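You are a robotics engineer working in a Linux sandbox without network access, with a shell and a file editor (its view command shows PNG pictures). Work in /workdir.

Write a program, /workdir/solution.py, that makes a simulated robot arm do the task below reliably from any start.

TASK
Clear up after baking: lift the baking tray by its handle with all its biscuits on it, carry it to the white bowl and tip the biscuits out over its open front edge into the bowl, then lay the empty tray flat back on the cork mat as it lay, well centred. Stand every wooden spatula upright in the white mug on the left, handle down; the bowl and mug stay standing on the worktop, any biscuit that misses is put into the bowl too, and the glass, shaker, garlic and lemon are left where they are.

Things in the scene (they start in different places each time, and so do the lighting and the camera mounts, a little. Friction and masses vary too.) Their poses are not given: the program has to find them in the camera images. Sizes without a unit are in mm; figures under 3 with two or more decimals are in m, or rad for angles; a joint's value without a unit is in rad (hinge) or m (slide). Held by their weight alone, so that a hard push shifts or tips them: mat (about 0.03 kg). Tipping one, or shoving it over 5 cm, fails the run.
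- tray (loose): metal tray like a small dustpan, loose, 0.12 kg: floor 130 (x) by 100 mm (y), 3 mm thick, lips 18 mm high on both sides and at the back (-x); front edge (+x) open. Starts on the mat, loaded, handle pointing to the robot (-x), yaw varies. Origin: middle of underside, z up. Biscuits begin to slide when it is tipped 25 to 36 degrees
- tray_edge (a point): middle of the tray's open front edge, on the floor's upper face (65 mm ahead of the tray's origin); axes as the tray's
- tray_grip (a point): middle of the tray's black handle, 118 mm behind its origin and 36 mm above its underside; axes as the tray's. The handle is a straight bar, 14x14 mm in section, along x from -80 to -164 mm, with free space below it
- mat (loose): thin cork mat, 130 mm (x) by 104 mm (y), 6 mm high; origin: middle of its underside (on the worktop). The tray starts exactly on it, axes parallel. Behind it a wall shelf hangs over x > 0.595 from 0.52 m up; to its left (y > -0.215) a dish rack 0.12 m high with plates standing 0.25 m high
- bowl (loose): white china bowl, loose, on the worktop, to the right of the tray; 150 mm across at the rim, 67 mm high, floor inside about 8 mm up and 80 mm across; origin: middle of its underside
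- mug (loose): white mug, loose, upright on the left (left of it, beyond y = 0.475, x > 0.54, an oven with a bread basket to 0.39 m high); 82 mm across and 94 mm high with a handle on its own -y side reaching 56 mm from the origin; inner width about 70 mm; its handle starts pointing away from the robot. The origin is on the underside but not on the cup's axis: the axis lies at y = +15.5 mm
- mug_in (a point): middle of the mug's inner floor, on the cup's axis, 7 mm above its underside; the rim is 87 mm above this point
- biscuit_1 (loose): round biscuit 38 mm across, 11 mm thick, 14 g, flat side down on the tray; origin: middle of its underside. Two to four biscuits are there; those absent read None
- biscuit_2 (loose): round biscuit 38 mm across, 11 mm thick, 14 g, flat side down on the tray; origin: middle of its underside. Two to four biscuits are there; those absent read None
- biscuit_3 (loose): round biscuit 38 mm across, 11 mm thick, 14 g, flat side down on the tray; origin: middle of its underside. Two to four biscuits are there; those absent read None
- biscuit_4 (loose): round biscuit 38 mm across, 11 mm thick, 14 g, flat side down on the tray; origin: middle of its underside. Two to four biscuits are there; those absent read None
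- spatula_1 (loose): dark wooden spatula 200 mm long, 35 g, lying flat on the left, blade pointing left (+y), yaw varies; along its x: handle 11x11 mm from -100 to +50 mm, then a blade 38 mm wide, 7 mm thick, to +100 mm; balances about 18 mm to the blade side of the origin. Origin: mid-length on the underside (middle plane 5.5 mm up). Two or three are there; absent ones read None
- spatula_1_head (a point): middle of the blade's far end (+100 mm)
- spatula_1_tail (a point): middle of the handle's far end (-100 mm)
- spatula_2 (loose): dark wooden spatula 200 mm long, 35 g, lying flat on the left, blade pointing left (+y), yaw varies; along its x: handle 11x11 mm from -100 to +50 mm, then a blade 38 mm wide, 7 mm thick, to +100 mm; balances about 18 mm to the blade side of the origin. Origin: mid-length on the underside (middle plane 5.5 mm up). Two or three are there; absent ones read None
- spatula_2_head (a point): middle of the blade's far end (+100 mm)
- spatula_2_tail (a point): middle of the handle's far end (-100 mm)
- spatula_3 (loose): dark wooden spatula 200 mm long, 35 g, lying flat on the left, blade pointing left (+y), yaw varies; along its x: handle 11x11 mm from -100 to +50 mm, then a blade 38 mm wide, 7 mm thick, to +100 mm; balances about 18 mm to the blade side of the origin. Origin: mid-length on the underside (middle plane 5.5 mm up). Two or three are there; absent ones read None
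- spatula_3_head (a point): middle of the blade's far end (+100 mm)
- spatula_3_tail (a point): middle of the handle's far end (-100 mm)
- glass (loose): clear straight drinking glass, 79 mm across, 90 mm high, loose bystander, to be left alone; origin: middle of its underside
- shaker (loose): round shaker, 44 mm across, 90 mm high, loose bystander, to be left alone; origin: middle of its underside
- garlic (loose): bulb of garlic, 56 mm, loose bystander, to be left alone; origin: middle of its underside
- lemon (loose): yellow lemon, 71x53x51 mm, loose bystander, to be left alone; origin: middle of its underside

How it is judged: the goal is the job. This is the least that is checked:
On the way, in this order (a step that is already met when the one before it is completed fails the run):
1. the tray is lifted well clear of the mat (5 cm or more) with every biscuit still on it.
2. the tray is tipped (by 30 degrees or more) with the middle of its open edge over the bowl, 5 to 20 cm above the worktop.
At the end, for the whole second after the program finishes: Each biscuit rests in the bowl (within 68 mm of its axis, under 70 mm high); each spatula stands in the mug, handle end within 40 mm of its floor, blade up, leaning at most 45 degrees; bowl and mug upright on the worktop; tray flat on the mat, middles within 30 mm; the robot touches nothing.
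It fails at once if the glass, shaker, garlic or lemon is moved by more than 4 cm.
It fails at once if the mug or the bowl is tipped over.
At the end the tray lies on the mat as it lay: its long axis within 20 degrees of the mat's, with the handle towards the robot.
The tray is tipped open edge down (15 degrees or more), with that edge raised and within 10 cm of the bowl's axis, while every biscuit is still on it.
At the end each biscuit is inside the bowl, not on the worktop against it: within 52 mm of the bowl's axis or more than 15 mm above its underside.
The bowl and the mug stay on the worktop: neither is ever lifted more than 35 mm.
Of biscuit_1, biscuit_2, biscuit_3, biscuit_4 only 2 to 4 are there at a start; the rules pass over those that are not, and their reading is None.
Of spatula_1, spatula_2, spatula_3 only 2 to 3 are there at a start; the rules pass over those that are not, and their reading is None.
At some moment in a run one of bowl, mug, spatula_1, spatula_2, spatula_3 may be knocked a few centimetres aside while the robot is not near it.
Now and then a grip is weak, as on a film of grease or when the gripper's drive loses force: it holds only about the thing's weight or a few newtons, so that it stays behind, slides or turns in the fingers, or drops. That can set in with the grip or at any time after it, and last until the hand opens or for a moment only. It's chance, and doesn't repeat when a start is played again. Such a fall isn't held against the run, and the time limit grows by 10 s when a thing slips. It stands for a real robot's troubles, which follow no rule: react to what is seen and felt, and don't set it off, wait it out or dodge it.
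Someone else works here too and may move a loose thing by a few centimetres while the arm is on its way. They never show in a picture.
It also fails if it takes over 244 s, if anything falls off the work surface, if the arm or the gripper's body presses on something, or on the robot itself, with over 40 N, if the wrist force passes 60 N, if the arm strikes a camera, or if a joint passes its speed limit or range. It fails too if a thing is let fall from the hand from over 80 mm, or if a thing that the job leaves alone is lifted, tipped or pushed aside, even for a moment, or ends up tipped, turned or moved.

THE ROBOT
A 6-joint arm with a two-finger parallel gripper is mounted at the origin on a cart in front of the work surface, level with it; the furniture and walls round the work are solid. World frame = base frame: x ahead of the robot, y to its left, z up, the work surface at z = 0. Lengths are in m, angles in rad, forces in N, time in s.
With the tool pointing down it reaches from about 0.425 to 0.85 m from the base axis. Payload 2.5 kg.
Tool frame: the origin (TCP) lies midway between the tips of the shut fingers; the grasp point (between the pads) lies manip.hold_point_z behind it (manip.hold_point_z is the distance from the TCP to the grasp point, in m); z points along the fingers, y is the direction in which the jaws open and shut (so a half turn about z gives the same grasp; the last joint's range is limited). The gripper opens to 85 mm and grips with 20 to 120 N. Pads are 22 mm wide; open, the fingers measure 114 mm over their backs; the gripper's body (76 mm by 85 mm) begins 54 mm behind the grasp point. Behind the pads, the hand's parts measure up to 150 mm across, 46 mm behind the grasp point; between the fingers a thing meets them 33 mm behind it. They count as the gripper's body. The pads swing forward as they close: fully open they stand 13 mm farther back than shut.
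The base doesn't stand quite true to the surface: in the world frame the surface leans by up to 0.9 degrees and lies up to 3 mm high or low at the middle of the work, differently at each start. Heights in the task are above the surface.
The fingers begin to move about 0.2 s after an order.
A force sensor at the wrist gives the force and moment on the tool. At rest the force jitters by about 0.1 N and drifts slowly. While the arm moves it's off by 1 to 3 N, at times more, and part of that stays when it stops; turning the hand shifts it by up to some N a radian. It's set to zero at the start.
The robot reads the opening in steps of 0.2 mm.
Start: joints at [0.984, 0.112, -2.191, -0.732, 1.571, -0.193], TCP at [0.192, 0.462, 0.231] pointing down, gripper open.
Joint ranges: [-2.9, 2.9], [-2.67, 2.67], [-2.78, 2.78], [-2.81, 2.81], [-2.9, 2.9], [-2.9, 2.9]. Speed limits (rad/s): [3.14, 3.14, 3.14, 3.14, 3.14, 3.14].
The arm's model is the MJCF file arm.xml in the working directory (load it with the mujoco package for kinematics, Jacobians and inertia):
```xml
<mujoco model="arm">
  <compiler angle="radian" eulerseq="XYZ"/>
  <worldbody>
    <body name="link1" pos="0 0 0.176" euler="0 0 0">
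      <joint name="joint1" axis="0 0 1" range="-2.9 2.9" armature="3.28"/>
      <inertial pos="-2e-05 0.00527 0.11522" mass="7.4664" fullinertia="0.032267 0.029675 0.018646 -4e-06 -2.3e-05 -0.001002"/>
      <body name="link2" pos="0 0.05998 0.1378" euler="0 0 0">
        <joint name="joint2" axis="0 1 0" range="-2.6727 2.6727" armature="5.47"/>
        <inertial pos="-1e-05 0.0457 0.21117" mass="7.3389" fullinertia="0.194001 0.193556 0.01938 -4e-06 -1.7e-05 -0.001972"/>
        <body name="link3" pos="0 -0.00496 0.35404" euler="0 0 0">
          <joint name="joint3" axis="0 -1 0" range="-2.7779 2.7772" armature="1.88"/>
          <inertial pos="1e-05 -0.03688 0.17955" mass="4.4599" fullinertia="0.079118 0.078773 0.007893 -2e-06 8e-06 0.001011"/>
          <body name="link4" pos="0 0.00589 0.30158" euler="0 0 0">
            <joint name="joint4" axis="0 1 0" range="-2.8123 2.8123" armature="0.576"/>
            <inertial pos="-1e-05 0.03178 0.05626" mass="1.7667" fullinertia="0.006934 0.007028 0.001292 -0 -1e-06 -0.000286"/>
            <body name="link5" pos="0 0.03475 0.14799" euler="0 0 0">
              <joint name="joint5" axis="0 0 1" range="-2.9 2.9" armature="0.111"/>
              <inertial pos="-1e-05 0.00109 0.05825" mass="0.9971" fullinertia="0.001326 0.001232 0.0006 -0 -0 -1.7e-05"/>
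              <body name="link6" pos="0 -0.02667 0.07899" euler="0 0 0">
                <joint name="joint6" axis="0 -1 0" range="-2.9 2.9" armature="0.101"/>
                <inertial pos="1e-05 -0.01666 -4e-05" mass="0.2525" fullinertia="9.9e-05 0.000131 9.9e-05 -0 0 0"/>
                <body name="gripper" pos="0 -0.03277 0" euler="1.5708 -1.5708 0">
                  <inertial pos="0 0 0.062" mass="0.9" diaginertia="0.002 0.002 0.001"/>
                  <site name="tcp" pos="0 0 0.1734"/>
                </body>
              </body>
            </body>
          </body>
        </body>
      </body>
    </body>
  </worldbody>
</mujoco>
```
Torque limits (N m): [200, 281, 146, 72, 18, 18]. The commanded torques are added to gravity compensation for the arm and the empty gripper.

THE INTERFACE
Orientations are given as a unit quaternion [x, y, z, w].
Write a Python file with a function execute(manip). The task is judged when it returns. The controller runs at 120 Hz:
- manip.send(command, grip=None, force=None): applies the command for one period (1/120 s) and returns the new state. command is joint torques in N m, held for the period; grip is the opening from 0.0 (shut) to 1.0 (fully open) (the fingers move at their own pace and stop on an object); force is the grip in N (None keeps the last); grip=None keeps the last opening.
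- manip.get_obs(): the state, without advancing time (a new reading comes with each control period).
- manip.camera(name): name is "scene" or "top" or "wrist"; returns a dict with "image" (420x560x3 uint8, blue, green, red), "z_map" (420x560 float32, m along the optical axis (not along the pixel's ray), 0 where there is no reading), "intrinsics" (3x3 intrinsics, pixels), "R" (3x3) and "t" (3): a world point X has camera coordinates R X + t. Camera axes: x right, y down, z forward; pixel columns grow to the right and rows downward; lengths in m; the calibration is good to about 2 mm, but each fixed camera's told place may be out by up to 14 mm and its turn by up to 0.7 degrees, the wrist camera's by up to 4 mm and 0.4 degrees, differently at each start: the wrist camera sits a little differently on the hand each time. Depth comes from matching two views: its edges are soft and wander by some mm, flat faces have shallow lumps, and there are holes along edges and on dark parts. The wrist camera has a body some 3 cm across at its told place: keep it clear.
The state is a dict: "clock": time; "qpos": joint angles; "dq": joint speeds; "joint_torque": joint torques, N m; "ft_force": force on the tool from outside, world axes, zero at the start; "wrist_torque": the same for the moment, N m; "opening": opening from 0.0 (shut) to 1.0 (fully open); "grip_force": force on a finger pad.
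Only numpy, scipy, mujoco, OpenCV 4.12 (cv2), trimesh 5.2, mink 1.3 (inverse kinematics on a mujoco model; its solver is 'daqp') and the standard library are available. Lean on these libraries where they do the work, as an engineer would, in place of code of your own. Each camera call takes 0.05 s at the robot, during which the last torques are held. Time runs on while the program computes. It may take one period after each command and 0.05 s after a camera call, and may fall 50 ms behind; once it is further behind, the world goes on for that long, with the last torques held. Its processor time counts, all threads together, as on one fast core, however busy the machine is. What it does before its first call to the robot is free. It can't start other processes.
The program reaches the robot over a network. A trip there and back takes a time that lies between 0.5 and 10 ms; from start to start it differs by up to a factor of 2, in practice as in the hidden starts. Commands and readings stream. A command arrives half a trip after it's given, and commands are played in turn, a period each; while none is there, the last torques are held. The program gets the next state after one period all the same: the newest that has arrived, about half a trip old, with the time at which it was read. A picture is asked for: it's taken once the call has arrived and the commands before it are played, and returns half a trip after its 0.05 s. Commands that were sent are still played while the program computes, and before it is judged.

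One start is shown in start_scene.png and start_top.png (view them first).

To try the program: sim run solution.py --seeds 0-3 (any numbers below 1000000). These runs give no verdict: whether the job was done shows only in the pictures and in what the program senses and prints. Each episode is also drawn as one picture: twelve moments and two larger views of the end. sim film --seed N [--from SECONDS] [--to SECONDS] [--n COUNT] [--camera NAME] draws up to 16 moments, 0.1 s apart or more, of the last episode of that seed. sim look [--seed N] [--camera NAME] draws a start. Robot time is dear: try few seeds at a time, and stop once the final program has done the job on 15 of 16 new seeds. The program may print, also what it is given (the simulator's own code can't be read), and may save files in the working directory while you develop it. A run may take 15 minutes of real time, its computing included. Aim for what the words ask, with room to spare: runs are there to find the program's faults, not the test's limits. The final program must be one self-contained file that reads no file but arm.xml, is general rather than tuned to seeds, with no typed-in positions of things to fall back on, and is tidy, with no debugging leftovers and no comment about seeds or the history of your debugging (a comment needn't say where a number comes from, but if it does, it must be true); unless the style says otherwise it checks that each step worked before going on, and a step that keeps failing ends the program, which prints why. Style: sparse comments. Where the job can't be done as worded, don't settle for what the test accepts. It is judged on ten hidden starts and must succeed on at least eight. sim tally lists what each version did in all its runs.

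View /workdir/start_scene.png

View /workdir/start_top.png

```bash
cd /workdir; ls -la; cat arm.xml; sim --help; nproc; python -V
```

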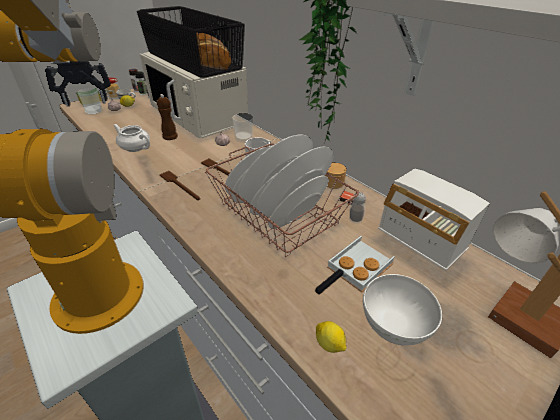

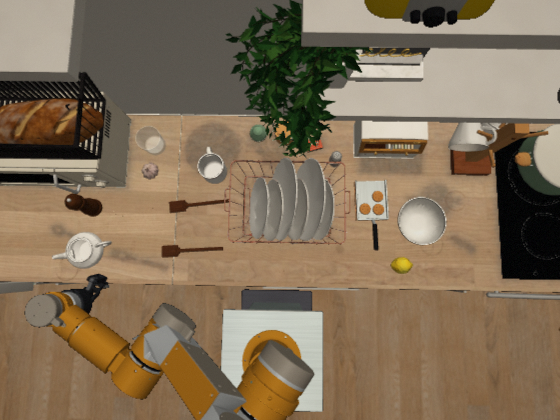

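```text
total 708
drwxr-xr-x  3 agent agent   4096 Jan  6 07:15 .
drwxr-xr-x 23 root  root    4096 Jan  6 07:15 ..
-rw-r--r--  1 agent agent   2103 Jan  1  1970 arm.xml
drwxr-xr-x  2 agent agent   4096 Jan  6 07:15 pics
-rw-r--r--  1 agent agent 362510 Jan  1  1970 start_scene.png
-rw-r--r--  1 agent agent 340185 Jan  1  1970 start_top.png
<mujoco model="arm">
  <compiler angle="radian" eulerseq="XYZ"/>
  <worldbody>
    <body name="link1" pos="0 0 0.176" euler="0 0 0">
      <joint name="joint1" axis="0 0 1" range="-2.9 2.9" armature="3.28"/>
      <inertial pos="-2e-05 0.00527 0.11522" mass="7.4664" fullinertia="0.032267 0.029675 0.018646 -4e-06 -2.3e-05 -0.001002"/>
      <body name="link2" pos="0 0.05998 0.1378" euler="0 0 0">
        <joint name="joint2" axis="0 1 0" range="-2.6727 2.6727" armature="5.47"/>
        <inertial pos="-1e-05 0.0457 0.21117" mass="7.3389" fullinertia="0.194001 0.193556 0.01938 -4e-06 -1.7e-05 -0.001972"/>
        <body name="link3" pos="0 -0.00496 0.35404" euler="0 0 0">
          <joint name="joint3" axis="0 -1 0" range="-2.7779 2.7772" armature="1.88"/>
          <inertial pos="1e-05 -0.03688 0.17955" mass="4.4599" fullinertia="0.079118 0.078773 0.007893 -2e-06 8e-06 0.001011"/>
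          <body name="link4" pos="0 0.00589 0.30158" euler="0 0 0">
            <joint name="joint4" axis="0 1 0" range="-2.8123 2.8123" armature="0.576"/>
            <inertial pos="-1e-05 0.03178 0.05626" mass="1.7667" fullinertia="0.006934 0.007028 0.001292 -0 -1e-06 -0.000286"/>
            <body name="link5" pos="0 0.03475 0.14799" euler="0 0 0">
              <joint name="joint5" axis="0 0 1" range="-2.9 2.9" armature="0.111"/>
              <inertial pos="-1e-05 0.00109 0.05825" mass="0.9971" fullinertia="0.001326 0.001232 0.0006 -0 -0 -1.7e-05"/>
              <body name="link6" pos="0 -0.02667 0.07899" euler="0 0 0">
                <joint name="joint6" axis="0 -1 0" range="-2.9 2.9" armature="0.101"/>
                <inertial pos="1e-05 -0.01666 -4e-05" mass="0.2525" fullinertia="9.9e-05 0.000131 9.9e-05 -0 0 0"/>
                <body name="gripper" pos="0 -0.03277 0" euler="1.5708 -1.5708 0">
                  <inertial pos="0 0 0.062" mass="0.9" diaginertia="0.002 0.002 0.001"/>
                  <site name="tcp" pos="0 0 0.1734"/>
                </body>
              </body>
            </body>
          </body>
        </body>
      </body>
    </body>
  </worldbody>
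</mujoco>usage: sim [-h] {run,look,film,tally} ...

positional arguments:
  {run,look,film,tally}

options:
  -h, --help            show this help message and exit
4
Python 3.13.15
```

```bash
cd /workdir; for c in run look film tally; do sim $c --help; done; ls pics; sim look --seed 1; sim look --seed 2 --camera top; sim look --seed 2 --camera wrist; sim tally
```

```text
usage: sim run [-h] [--seeds SEEDS] [--film] program

positional arguments:
  program

options:
  -h, --help     show this help message and exit
  --seeds SEEDS
  --film
usage: sim look [-h] [--seed SEED] [--camera CAMERA]

options:
  -h, --help       show this help message and exit
  --seed SEED
  --camera CAMERA
usage: sim film [-h] [--seed SEED] [--from START] [--to STOP] [--n N]
                [--camera CAMERA]

options:
  -h, --help       show this help message and exit
  --seed SEED
  --from START
  --to STOP
  --n N
  --camera CAMERA
usage: sim tally [-h] [program]

positional arguments:
  program

options:
  -h, --help  show this help message and exit
picture: /workdir/pics/look_1.png
picture: /workdir/pics/look_2.png
picture: /workdir/pics/look_3.png
no runs yet
```

View /workdir/pics/look_1.png

View /workdir/pics/look_2.png

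View /workdir/pics/look_3.png

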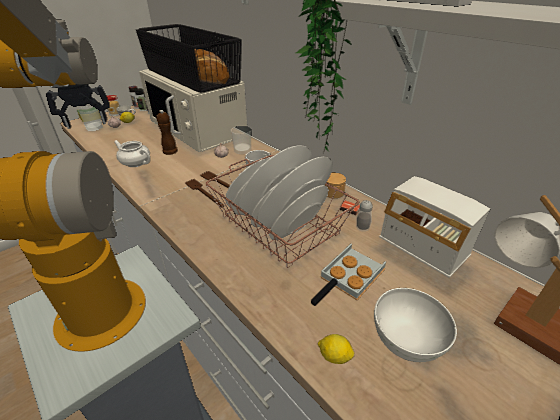

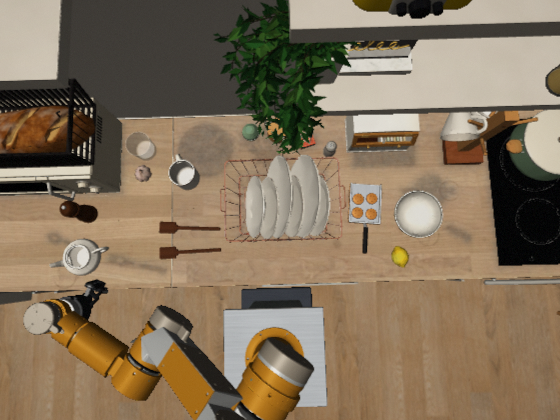

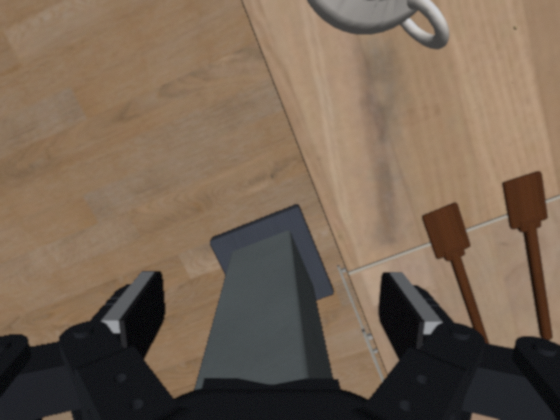

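```bash
cd /workdir; mkdir -p dev data; cat > dev/grab.py <<'E'
import numpy as np, pickle, time, os
def execute(manip):
    o=manip.get_obs()
    print(o, manip.hold_point_z, [a for a in dir(manip) if not a.startswith('_')])
    d={'obs':o}
    for c in ('scene','top','wrist'):
        d[c]=manip.camera(c)
        print(c, d[c]['intrinsics'], d[c]['R'], -d[c]['R'].T@d[c]['t'])
    n=len([f for f in os.listdir('data') if f.startswith('g')])
    pickle.dump(d,open(f'data/g{n}.pkl','wb'))
E
time sim run dev/grab.py --seeds 0-5 | head -120; ls data
```

```text
seed 0: ran (1.45 s)
  peaks (forces smoothed over 0.04 s; joint_speed as a share of its limit): {'wrist_N': 1.3, 'joint_speed': 0.03}
  printed:
    {'clock': 0.0, 'qpos': array([ 0.9835019 ,  0.11634516, -2.19829416, -0.72690832,  1.57081715,
           -0.1925406 ]), 'dq': array([ 1.12949793e-03, -6.53108360e-04, -2.28117882e-03, -9.46063085e-04,
           -1.87981861e-03, -7.37298114e-05]), 'joint_torque': array([-2.70064572e-02, -2.54363096e+01,  2.01686540e+01, -6.11257558e+00,
           -9.68621926e-03,  8.96027134e-03]), 'ft_force': array([0., 0., 0.]), 'wrist_torque': array([-4.72677921e-05, -6.65072936e-04,  4.02309536e-04]), 'grip_force': 0.0, 'opening': 0.9997189695550351} 0.0187 ['Unreachable', 'camera', 'get_obs', 'hold_point_z', 'send']
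    scene [[343.07583196   0.         282.25860933]
     [  0.         343.07583196 203.6167162 ]
     [  0.           0.           1.        ]] [[ 0.73885703 -0.67272924 -0.03905961]
     [-0.41357832 -0.40694326 -0.81446311]
     [ 0.5320181   0.617926   -0.57889912]] [-0.03374091 -0.64468111  0.62265589]
    top [[420.4892767    0.         278.83705062]
     [  0.         420.4892767  201.28189025]
     [  0.           0.           1.        ]] [[-0.0030669  -0.99997206 -0.00681644]
     [-0.98859899  0.00405804 -0.15051767]
     [ 0.15054113  0.0062771  -0.98858382]] [ 0.31180501 -0.02397426  1.36254248]
    wrist [[361.83132415   0.         271.26204239]
     [  0.         361.83132415 209.37527026]
     [  0.           0.           1.        ]] [[ 0.92304067 -0.38468866 -0.00324866]
     [-0.36857137 -0.88672472  0.27905988]
     [-0.11023184 -0.25638626 -0.96026821]] [0.21636187 0.52162691 0.36550836]
seed 1: ran (1.45 s)
  peaks (forces smoothed over 0.04 s; joint_speed as a share of its limit): {'wrist_N': 1.29, 'joint_speed': 0.03}
  printed:
    {'clock': 0.0, 'qpos': array([ 0.98360625,  0.11627754, -2.19839728, -0.72691491,  1.57083783,
           -0.19249066]), 'dq': array([-0.0004239 ,  0.00044211, -0.00194994, -0.00010582,  0.00244283,
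            0.00188535]), 'joint_torque': array([-3.26139610e-01, -2.50233132e+01,  2.03911388e+01, -6.12563277e+00,
            9.67047495e-03,  2.08917889e-02]), 'ft_force': array([0., 0., 0.]), 'wrist_torque': array([0.00770857, 0.00513875, 0.00290468]), 'grip_force': 0.0, 'opening': 0.9997189695550351} 0.0187 ['Unreachable', 'camera', 'get_obs', 'hold_point_z', 'send']
    scene [[343.07583196   0.         282.25860933]
     [  0.         343.07583196 203.6167162 ]
     [  0.           0.           1.        ]] [[ 0.74473752 -0.66722633 -0.01323091]
     [-0.39869655 -0.42893911 -0.81058763]
     [ 0.53517016  0.60895013 -0.58546788]] [-0.00653129 -0.61822903  0.62658888]
    top [[420.4892767    0.         278.83705062]
     [  0.         420.4892767  201.28189025]
     [  0.           0.           1.        ]] [[-1.88824105e-02 -9.99821711e-01  4.21784959e-05]
     [-9.93204996e-01  1.87526034e-02 -1.14857198e-01]
     [ 1.14835929e-01 -2.21067266e-03 -9.93382012e-01]] [ 0.318098   -0.01916118  1.35105585]
    wrist [[361.83132415   0.         271.26204239]
     [  0.         361.83132415 209.37527026]
     [  0.           0.           1.        ]] [[ 0.92307336 -0.38461008 -0.00326478]
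     [-0.3684915  -0.88675721  0.2790621 ]
     [-0.11022517 -0.25639175 -0.96026751]] [0.21629835 0.52162342 0.36551673]
seed 2: ran (1.45 s)
  peaks (forces smoothed over 0.04 s; joint_speed as a share of its limit): {'wrist_N': 1.29, 'joint_speed': 0.03}
  printed:
    {'clock': 0.0, 'qpos': array([ 0.98352538,  0.11638239, -2.19829036, -0.72691315,  1.57079797,
           -0.19247521]), 'dq': array([-0.0007039 , -0.00096036,  0.00139672,  0.00080091,  0.00135515,
           -0.0017253 ]), 'joint_torque': array([ 4.69369975e-02, -2.55863538e+01,  2.01182070e+01, -6.10898853e+00,
           -6.26880680e-03, -1.62133575e-02]), 'ft_force': array([0., 0., 0.]), 'wrist_torque': array([-0.00011834,  0.00111989,  0.0008445 ]), 'grip_force': 0.0, 'opening': 0.9997189695550351} 0.0187 ['Unreachable', 'camera', 'get_obs', 'hold_point_z', 'send']
    scene [[343.07583196   0.         282.25860933]
     [  0.         343.07583196 203.6167162 ]
     [  0.           0.           1.        ]] [[ 0.74841579 -0.66320061 -0.00622608]
     [-0.38747932 -0.42960953 -0.81565644]
     [ 0.53826906  0.61286264 -0.57850307]] [-0.04277537 -0.63978228  0.61728253]
    top [[420.4892767    0.         278.83705062]
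     [  0.         420.4892767  201.28189025]
     [  0.           0.           1.        ]] [[-0.03036612 -0.99934326 -0.01977257]
     [-0.98771262  0.03303495 -0.15274972]
     [ 0.15330259  0.01489121 -0.98806709]] [ 0.29096085 -0.04604546  1.3854735 ]
    wrist [[361.83132415   0.         271.26204239]
     [  0.         361.83132415 209.37527026]
     [  0.           0.           1.        ]] [[ 0.92303262 -0.38470801 -0.00324461]
     [-0.36859111 -0.88671682  0.27905892]
     [-0.11023325 -0.25638455 -0.9602685 ]] [0.21636822 0.52162491 0.36551694]
seed 3: ran (1.45 s)
  peaks (forces smoothed over 0.04 s; joint_speed as a share of its limit): {'wrist_N': 1.3, 'joint_speed': 0.03}
  printed:
    {'clock': 0.0, 'qpos': array([ 0.98340573,  0.11639194, -2.19829799, -0.72691852,  1.5708027 ,
           -0.19250036]), 'dq': array([-0.00107405,  0.00116844,  0.00021463,  0.0012478 , -0.00045163,
           -0.00119869]), 'joint_torque': array([ 3.88782456e-01, -2.56832591e+01,  2.00828080e+01, -6.07981793e+00,
            1.90823716e-02, -3.25125117e-03]), 'ft_force': array([0., 0., 0.]), 'wrist_torque': array([-0.00606853,  0.0009505 ,  0.00462619]), 'grip_force': 0.0, 'opening': 0.9997189695550351} 0.0187 ['Unreachable', 'camera', 'get_obs', 'hold_point_z', 'send']
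    scene [[343.07583196   0.         282.25860933]
     [  0.         343.07583196 203.6167162 ]
     [  0.           0.           1.        ]] [[ 0.77160314 -0.63522182  0.03349372]
     [-0.3423828  -0.4591153  -0.81974823]
     [ 0.53609944  0.62105264 -0.57174383]] [-0.0382598  -0.62252603  0.61764075]
    top [[420.4892767    0.         278.83705062]
     [  0.         420.4892767  201.28189025]
     [  0.           0.           1.        ]] [[-0.01206059 -0.99991777 -0.00435783]
     [-0.98876886  0.01257515 -0.1489228 ]
     [ 0.14896536  0.00251278 -0.98883922]] [ 0.28842968 -0.03749602  1.37459952]
    wrist [[361.83132415   0.         271.26204239]
     [  0.         361.83132415 209.37527026]
     [  0.           0.           1.        ]] [[ 0.92299411 -0.38480074 -0.00320322]
     [-0.36869015 -0.88667383  0.27906468]
     [-0.11022451 -0.25639406 -0.96026697]] [0.21643267 0.52160687 0.36550999]
seed 4: ran (1.45 s)
  peaks (forces smoothed over 0.04 s; joint_speed as a share of its limit): {'wrist_N': 1.29, 'joint_speed': 0.03}
  printed:
    {'clock': 0.0, 'qpos': array([ 0.98358067,  0.11628223, -2.19838781, -0.72688498,  1.57082967,
           -0.19250175]), 'dq': array([-0.00023926,  0.00057806, -0.00067009, -0.00101236, -0.001044  ,
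            0.0004597 ]), 'joint_torque': array([-2.28081505e-01, -2.50797248e+01,  2.03667426e+01, -6.12004814e+00,
           -2.88546209e-02, -1.23181766e-02]), 'ft_force': array([0., 0., 0.]), 'wrist_torque': array([ 0.00107651, -0.00201343,  0.00942188]), 'grip_force': 0.0, 'opening': 0.9997189695550351} 0.0187 ['Unreachable', 'camera', 'get_obs', 'hold_point_z', 'send']
    scene [[343.07583196   0.         282.25860933]
     [  0.         343.07583196 203.6167162 ]
     [  0.           0.           1.        ]] [[ 0.7434823  -0.66874555 -0.00366854]
     [-0.41524918 -0.45734214 -0.78638812]
     [ 0.52421578  0.58618901 -0.61772183]] [-0.01809782 -0.60906527  0.65757581]
    top [[420.4892767    0.         278.83705062]
     [  0.         420.4892767  201.28189025]
     [  0.           0.           1.        ]] [[-0.03734881 -0.99929102  0.00474637]
     [-0.98868912  0.03626133 -0.14552988]
     [ 0.14525459 -0.01012805 -0.98934247]] [ 0.31669633 -0.0186775   1.34649954]
    wrist [[361.83132415   0.         271.26204239]
     [  0.         361.83132415 209.37527026]
     [  0.           0.           1.        ]] [[ 0.92306188 -0.38463774 -0.0032528 ]
     [-0.3685208  -0.88674409  0.27906511]
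     [-0.11022338 -0.25639564 -0.96026667]] [0.21631695 0.5216189  0.36551622]
seed 5: ran (1.45 s)
  peaks (forces smoothed over 0.04 s; joint_speed as a share of its limit): {'wrist_N': 1.29, 'joint_speed': 0.03}
  printed:
    {'clock': 0.0, 'qpos': array([ 0.98353371,  0.11636408, -2.19829839, -0.72694433,  1.57083781,
           -0.1925255 ]), 'dq': array([ 0.0006165 ,  0.00241666, -0.0011266 , -0.00201615,  0.00068365,
           -0.00010948]), 'joint_torque': array([-4.44422926e-02, -2.56543911e+01,  2.00844159e+01, -6.08948306e+00,
           -3.65199198e-02,  1.04379200e-02]), 'ft_force': array([0., 0., 0.]), 'wrist_torque': array([-0.00906753, -0.00318915, -0.00077359]), 'grip_force': 0.0, 'opening': 0.9997189695550351} 0.0187 ['Unreachable', 'camera', 'get_obs', 'hold_point_z', 'send']
    scene [[343.07583196   0.         282.25860933]
     [  0.         343.07583196 203.6167162 ]
     [  0.           0.           1.        ]] [[ 0.73289392 -0.68003473 -0.02047612]
g0.pkl
g1.pkl
g2.pkl
g3.pkl
g4.pkl
g5.pkl

real	0m12.829s
user	0m0.023s
sys	0m0.020s
```

```bash
cd /workdir; cat > dev/u.py <<'E'
import numpy as np, pickle, cv2
def cloud(c):
    z=c['z_map'];K=c['intrinsics'];v,u=np.mgrid[:z.shape[0],:z.shape[1]]
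    P=np.stack([(u-K[0,2])/K[0,0]*z,(v-K[1,2])/K[1,1]*z,z],-1)
    return (P-c['t'])@c['R']
def ortho(c,h=0,res=0.001,x=(0.25,0.95),y=(-0.8,0.7)):
    xs=np.arange(x[1],x[0],-res);ys=np.arange(y[1],y[0],-res)
    X,Y=np.meshgrid(xs,ys,indexing='ij');P=np.stack([X,Y,0*X+h],-1)@c['R'].T+c['t']
    K=c['intrinsics'];u=(K[0,0]*P[...,0]/P[...,2]+K[0,2]).astype('f');v=(K[1,1]*P[...,1]/P[...,2]+K[1,2]).astype('f')
    im=cv2.remap(c['image'],u,v,cv2.INTER_CUBIC)
    return im
def grid(im,res=0.001,x=(0.25,0.95),y=(-0.8,0.7)):
    for a in np.arange(-1,1,0.1):
        r=int((x[1]-a)/res);cc=int((y[1]-a)/res)
        cv2.line(im,(0,r),(im.shape[1],r),(0,255,0),1);cv2.putText(im,f'{a:.1f}',(0,r),0,0.5,(0,255,255))
        cv2.line(im,(cc,0),(cc,im.shape[0]),(0,255,0),1);cv2.putText(im,f'{a:.1f}',(cc,12),0,0.5,(0,255,255))
    return im
def hmap(c,lo=-0.01,hi=0.12):
    P=cloud(c);h=np.clip((P[...,2]-lo)/(hi-lo),0,1)
    im=cv2.applyColorMap((h*255).astype('u1'),cv2.COLORMAP_TURBO);im[c['z_map']==0]=0
    return im
E
cd dev; python -c "
from u import *
D=[pickle.load(open(f'../data/g{i}.pkl','rb')) for i in range(6)]
cv2.imwrite('../pics/a.png',np.vstack([grid(ortho(D[i]['top'])) for i in (0,3)]))
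cv2.imwrite('../pics/b.png',np.vstack([np.hstack([D[i]['top']['image'][90:300],D[i+3]['top']['image'][90:300]]) for i in range(3)]+[np.hstack([hmap(D[0]['top']),hmap(D[0]['scene'])])]))
import mujoco
m=mujoco.MjModel.from_xml_path('../arm.xml');d=mujoco.MjData(m)
for k in D:
  d.qpos[:]=k['obs']['qpos'];mujoco.mj_forward(m,d);R=d.site_xmat[0].reshape(3,3);p=d.site_xpos[0]
  c=k['wrist'];print(R.T@(-c['R'].T@c['t']-p))
print(R,p,R.T@c['R'].T)
"
```

View /workdir/pics/a.png

View /workdir/pics/b.png

```text
[ 0.06702018 -0.00044671 -0.14207241]
[ 0.06701234 -0.00044019 -0.1420768 ]
[ 0.06701531 -0.00045323 -0.14205068]
[ 0.06702154 -0.00043897 -0.14207759]
[ 0.06701286 -0.0004423  -0.14205856]
[ 0.06702296 -0.00044229 -0.14207852]
[[ 0.38446909  0.92308957 -0.00944322]
 [ 0.92298738 -0.384571   -0.01412232]
 [-0.01666776 -0.00328638 -0.99985568]] [0.18961528 0.45758098 0.22457387] [[-7.28074456e-05 -9.64789853e-01 -2.63021928e-01]
 [ 9.99999997e-01 -7.87572988e-05  1.20780700e-05]
 [-3.23676959e-05 -2.63021926e-01  9.64789855e-01]]
```

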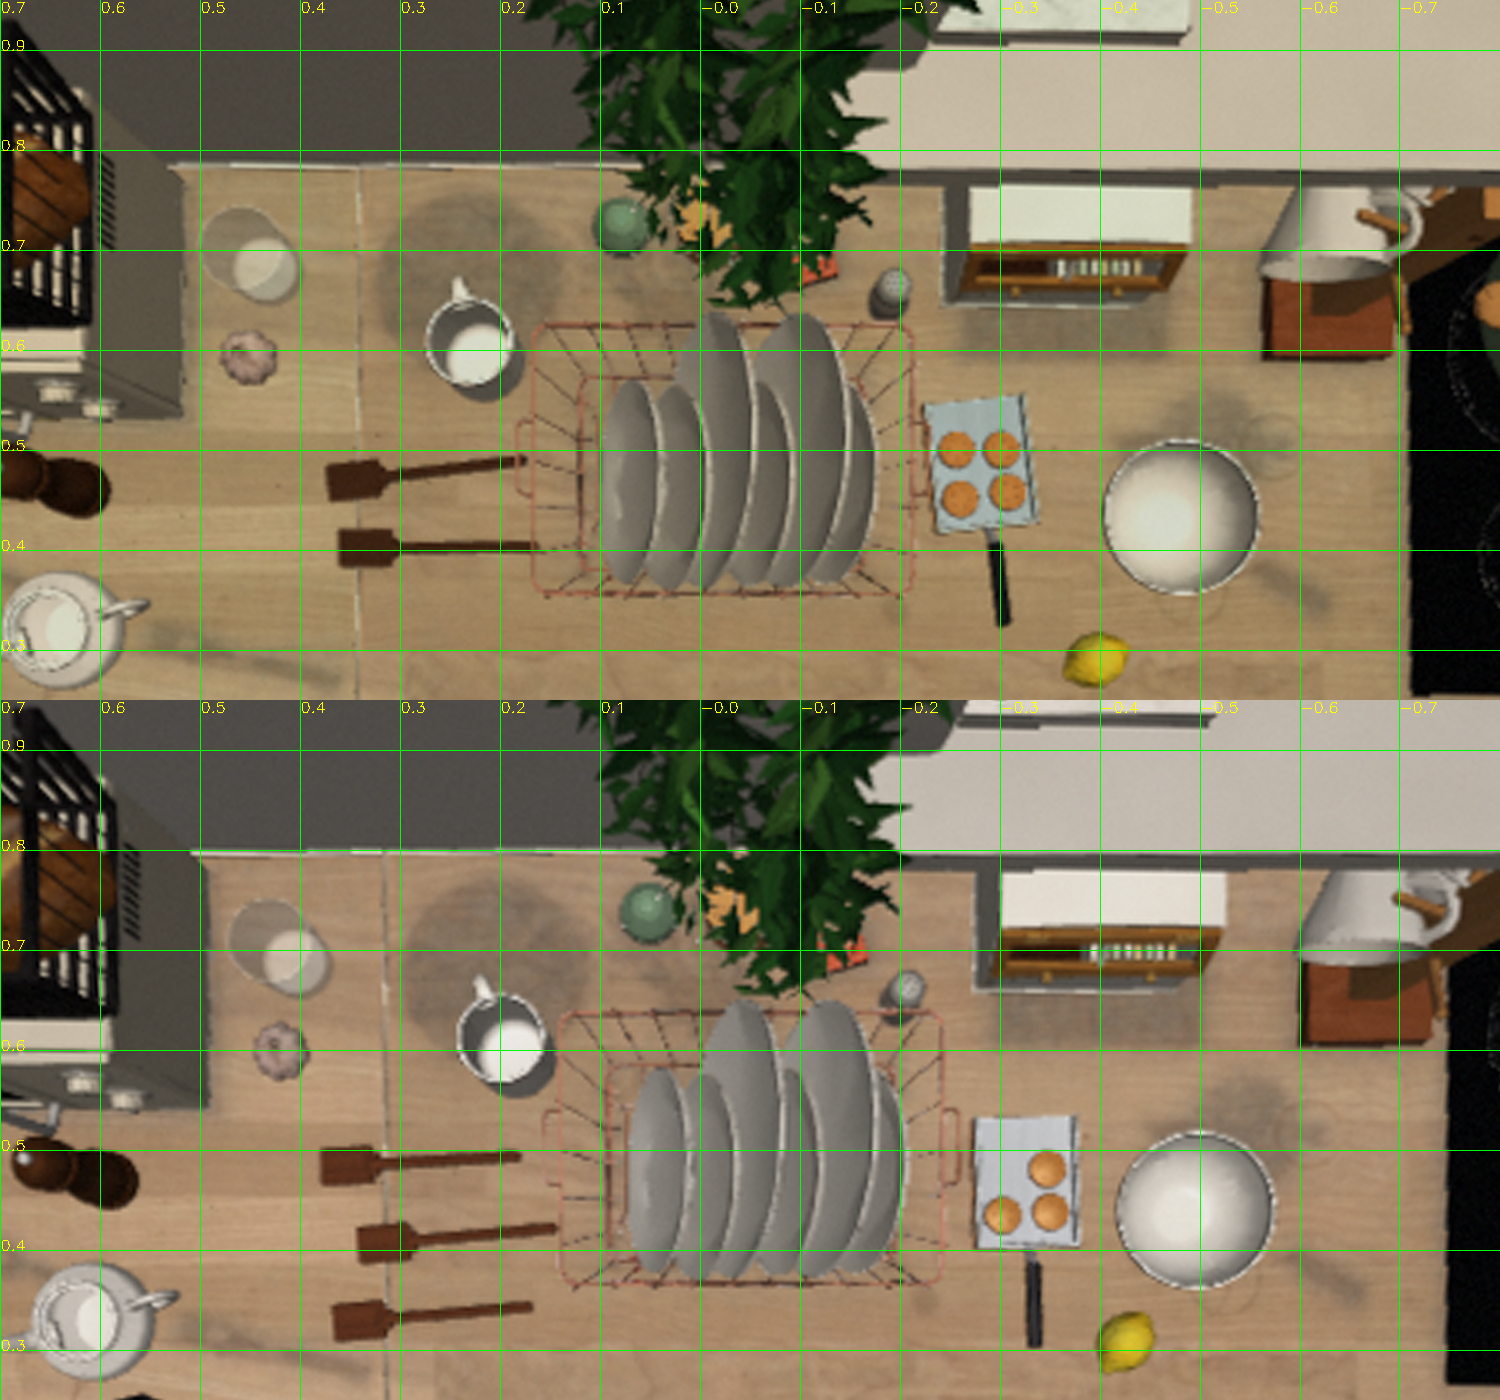

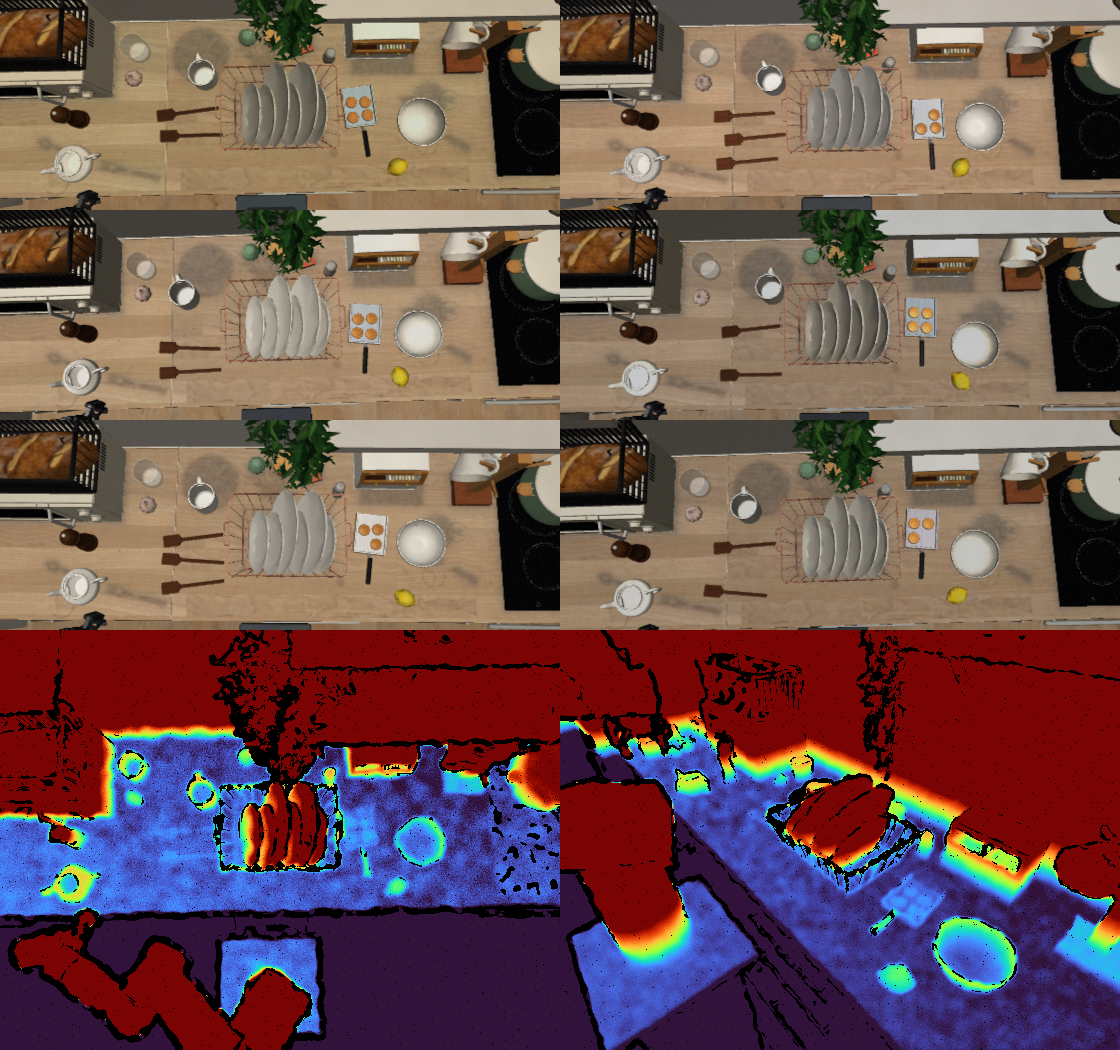

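```bash
cd /workdir/dev; python -c "
from u import *
D=[pickle.load(open(f'../data/g{i}.pkl','rb')) for i in range(6)]
P=np.vstack([cloud(k[c])[k[c]['z_map']>0] for k in D[:3] for c in ('top','scene')])
def pl(a,b,ar,br,m,col):
  im=np.zeros((int((br[1]-br[0])*800),int((ar[1]-ar[0])*800),3),'u1')
  Q=P[m];Q=Q[np.argsort(Q[:,col])]
  u=((ar[1]-Q[:,a])*800).astype(int);v=((br[1]-Q[:,b])*800).astype(int);ok=(u>=0)&(v>=0)&(u<im.shape[1])&(v<im.shape[0])
  c=cv2.applyColorMap((np.clip(Q[:,col]/0.8,0,1)*255).astype('u1')[:,None],cv2.COLORMAP_TURBO)[:,0]
  im[v[ok],u[ok]]=c[ok]
  for t in np.arange(-1,1,.1):
    cv2.line(im,(int((ar[1]-t)*800),0),(int((ar[1]-t)*800),2000),(90,90,90));cv2.putText(im,f'{t:.1f}',(int((ar[1]-t)*800),12),0,.5,(255,255,255))
    cv2.line(im,(0,int((br[1]-t)*800)),(2000,int((br[1]-t)*800)),(90,90,90));cv2.putText(im,f'{t:.1f}',(0,int((br[1]-t)*800)),0,.5,(255,255,255))
  return im
a=pl(1,0,(-.9,.8),(-.15,.85),(P[:,2]>0.03)&(P[:,2]<0.85),2)
b=pl(1,2,(-.9,.8),(-.05,.85),(P[:,0]>0.27)&(P[:,0]<0.72),0)
cv2.imwrite('../pics/a.png',np.vstack([a,b]))
"
```

View /workdir/pics/a.png

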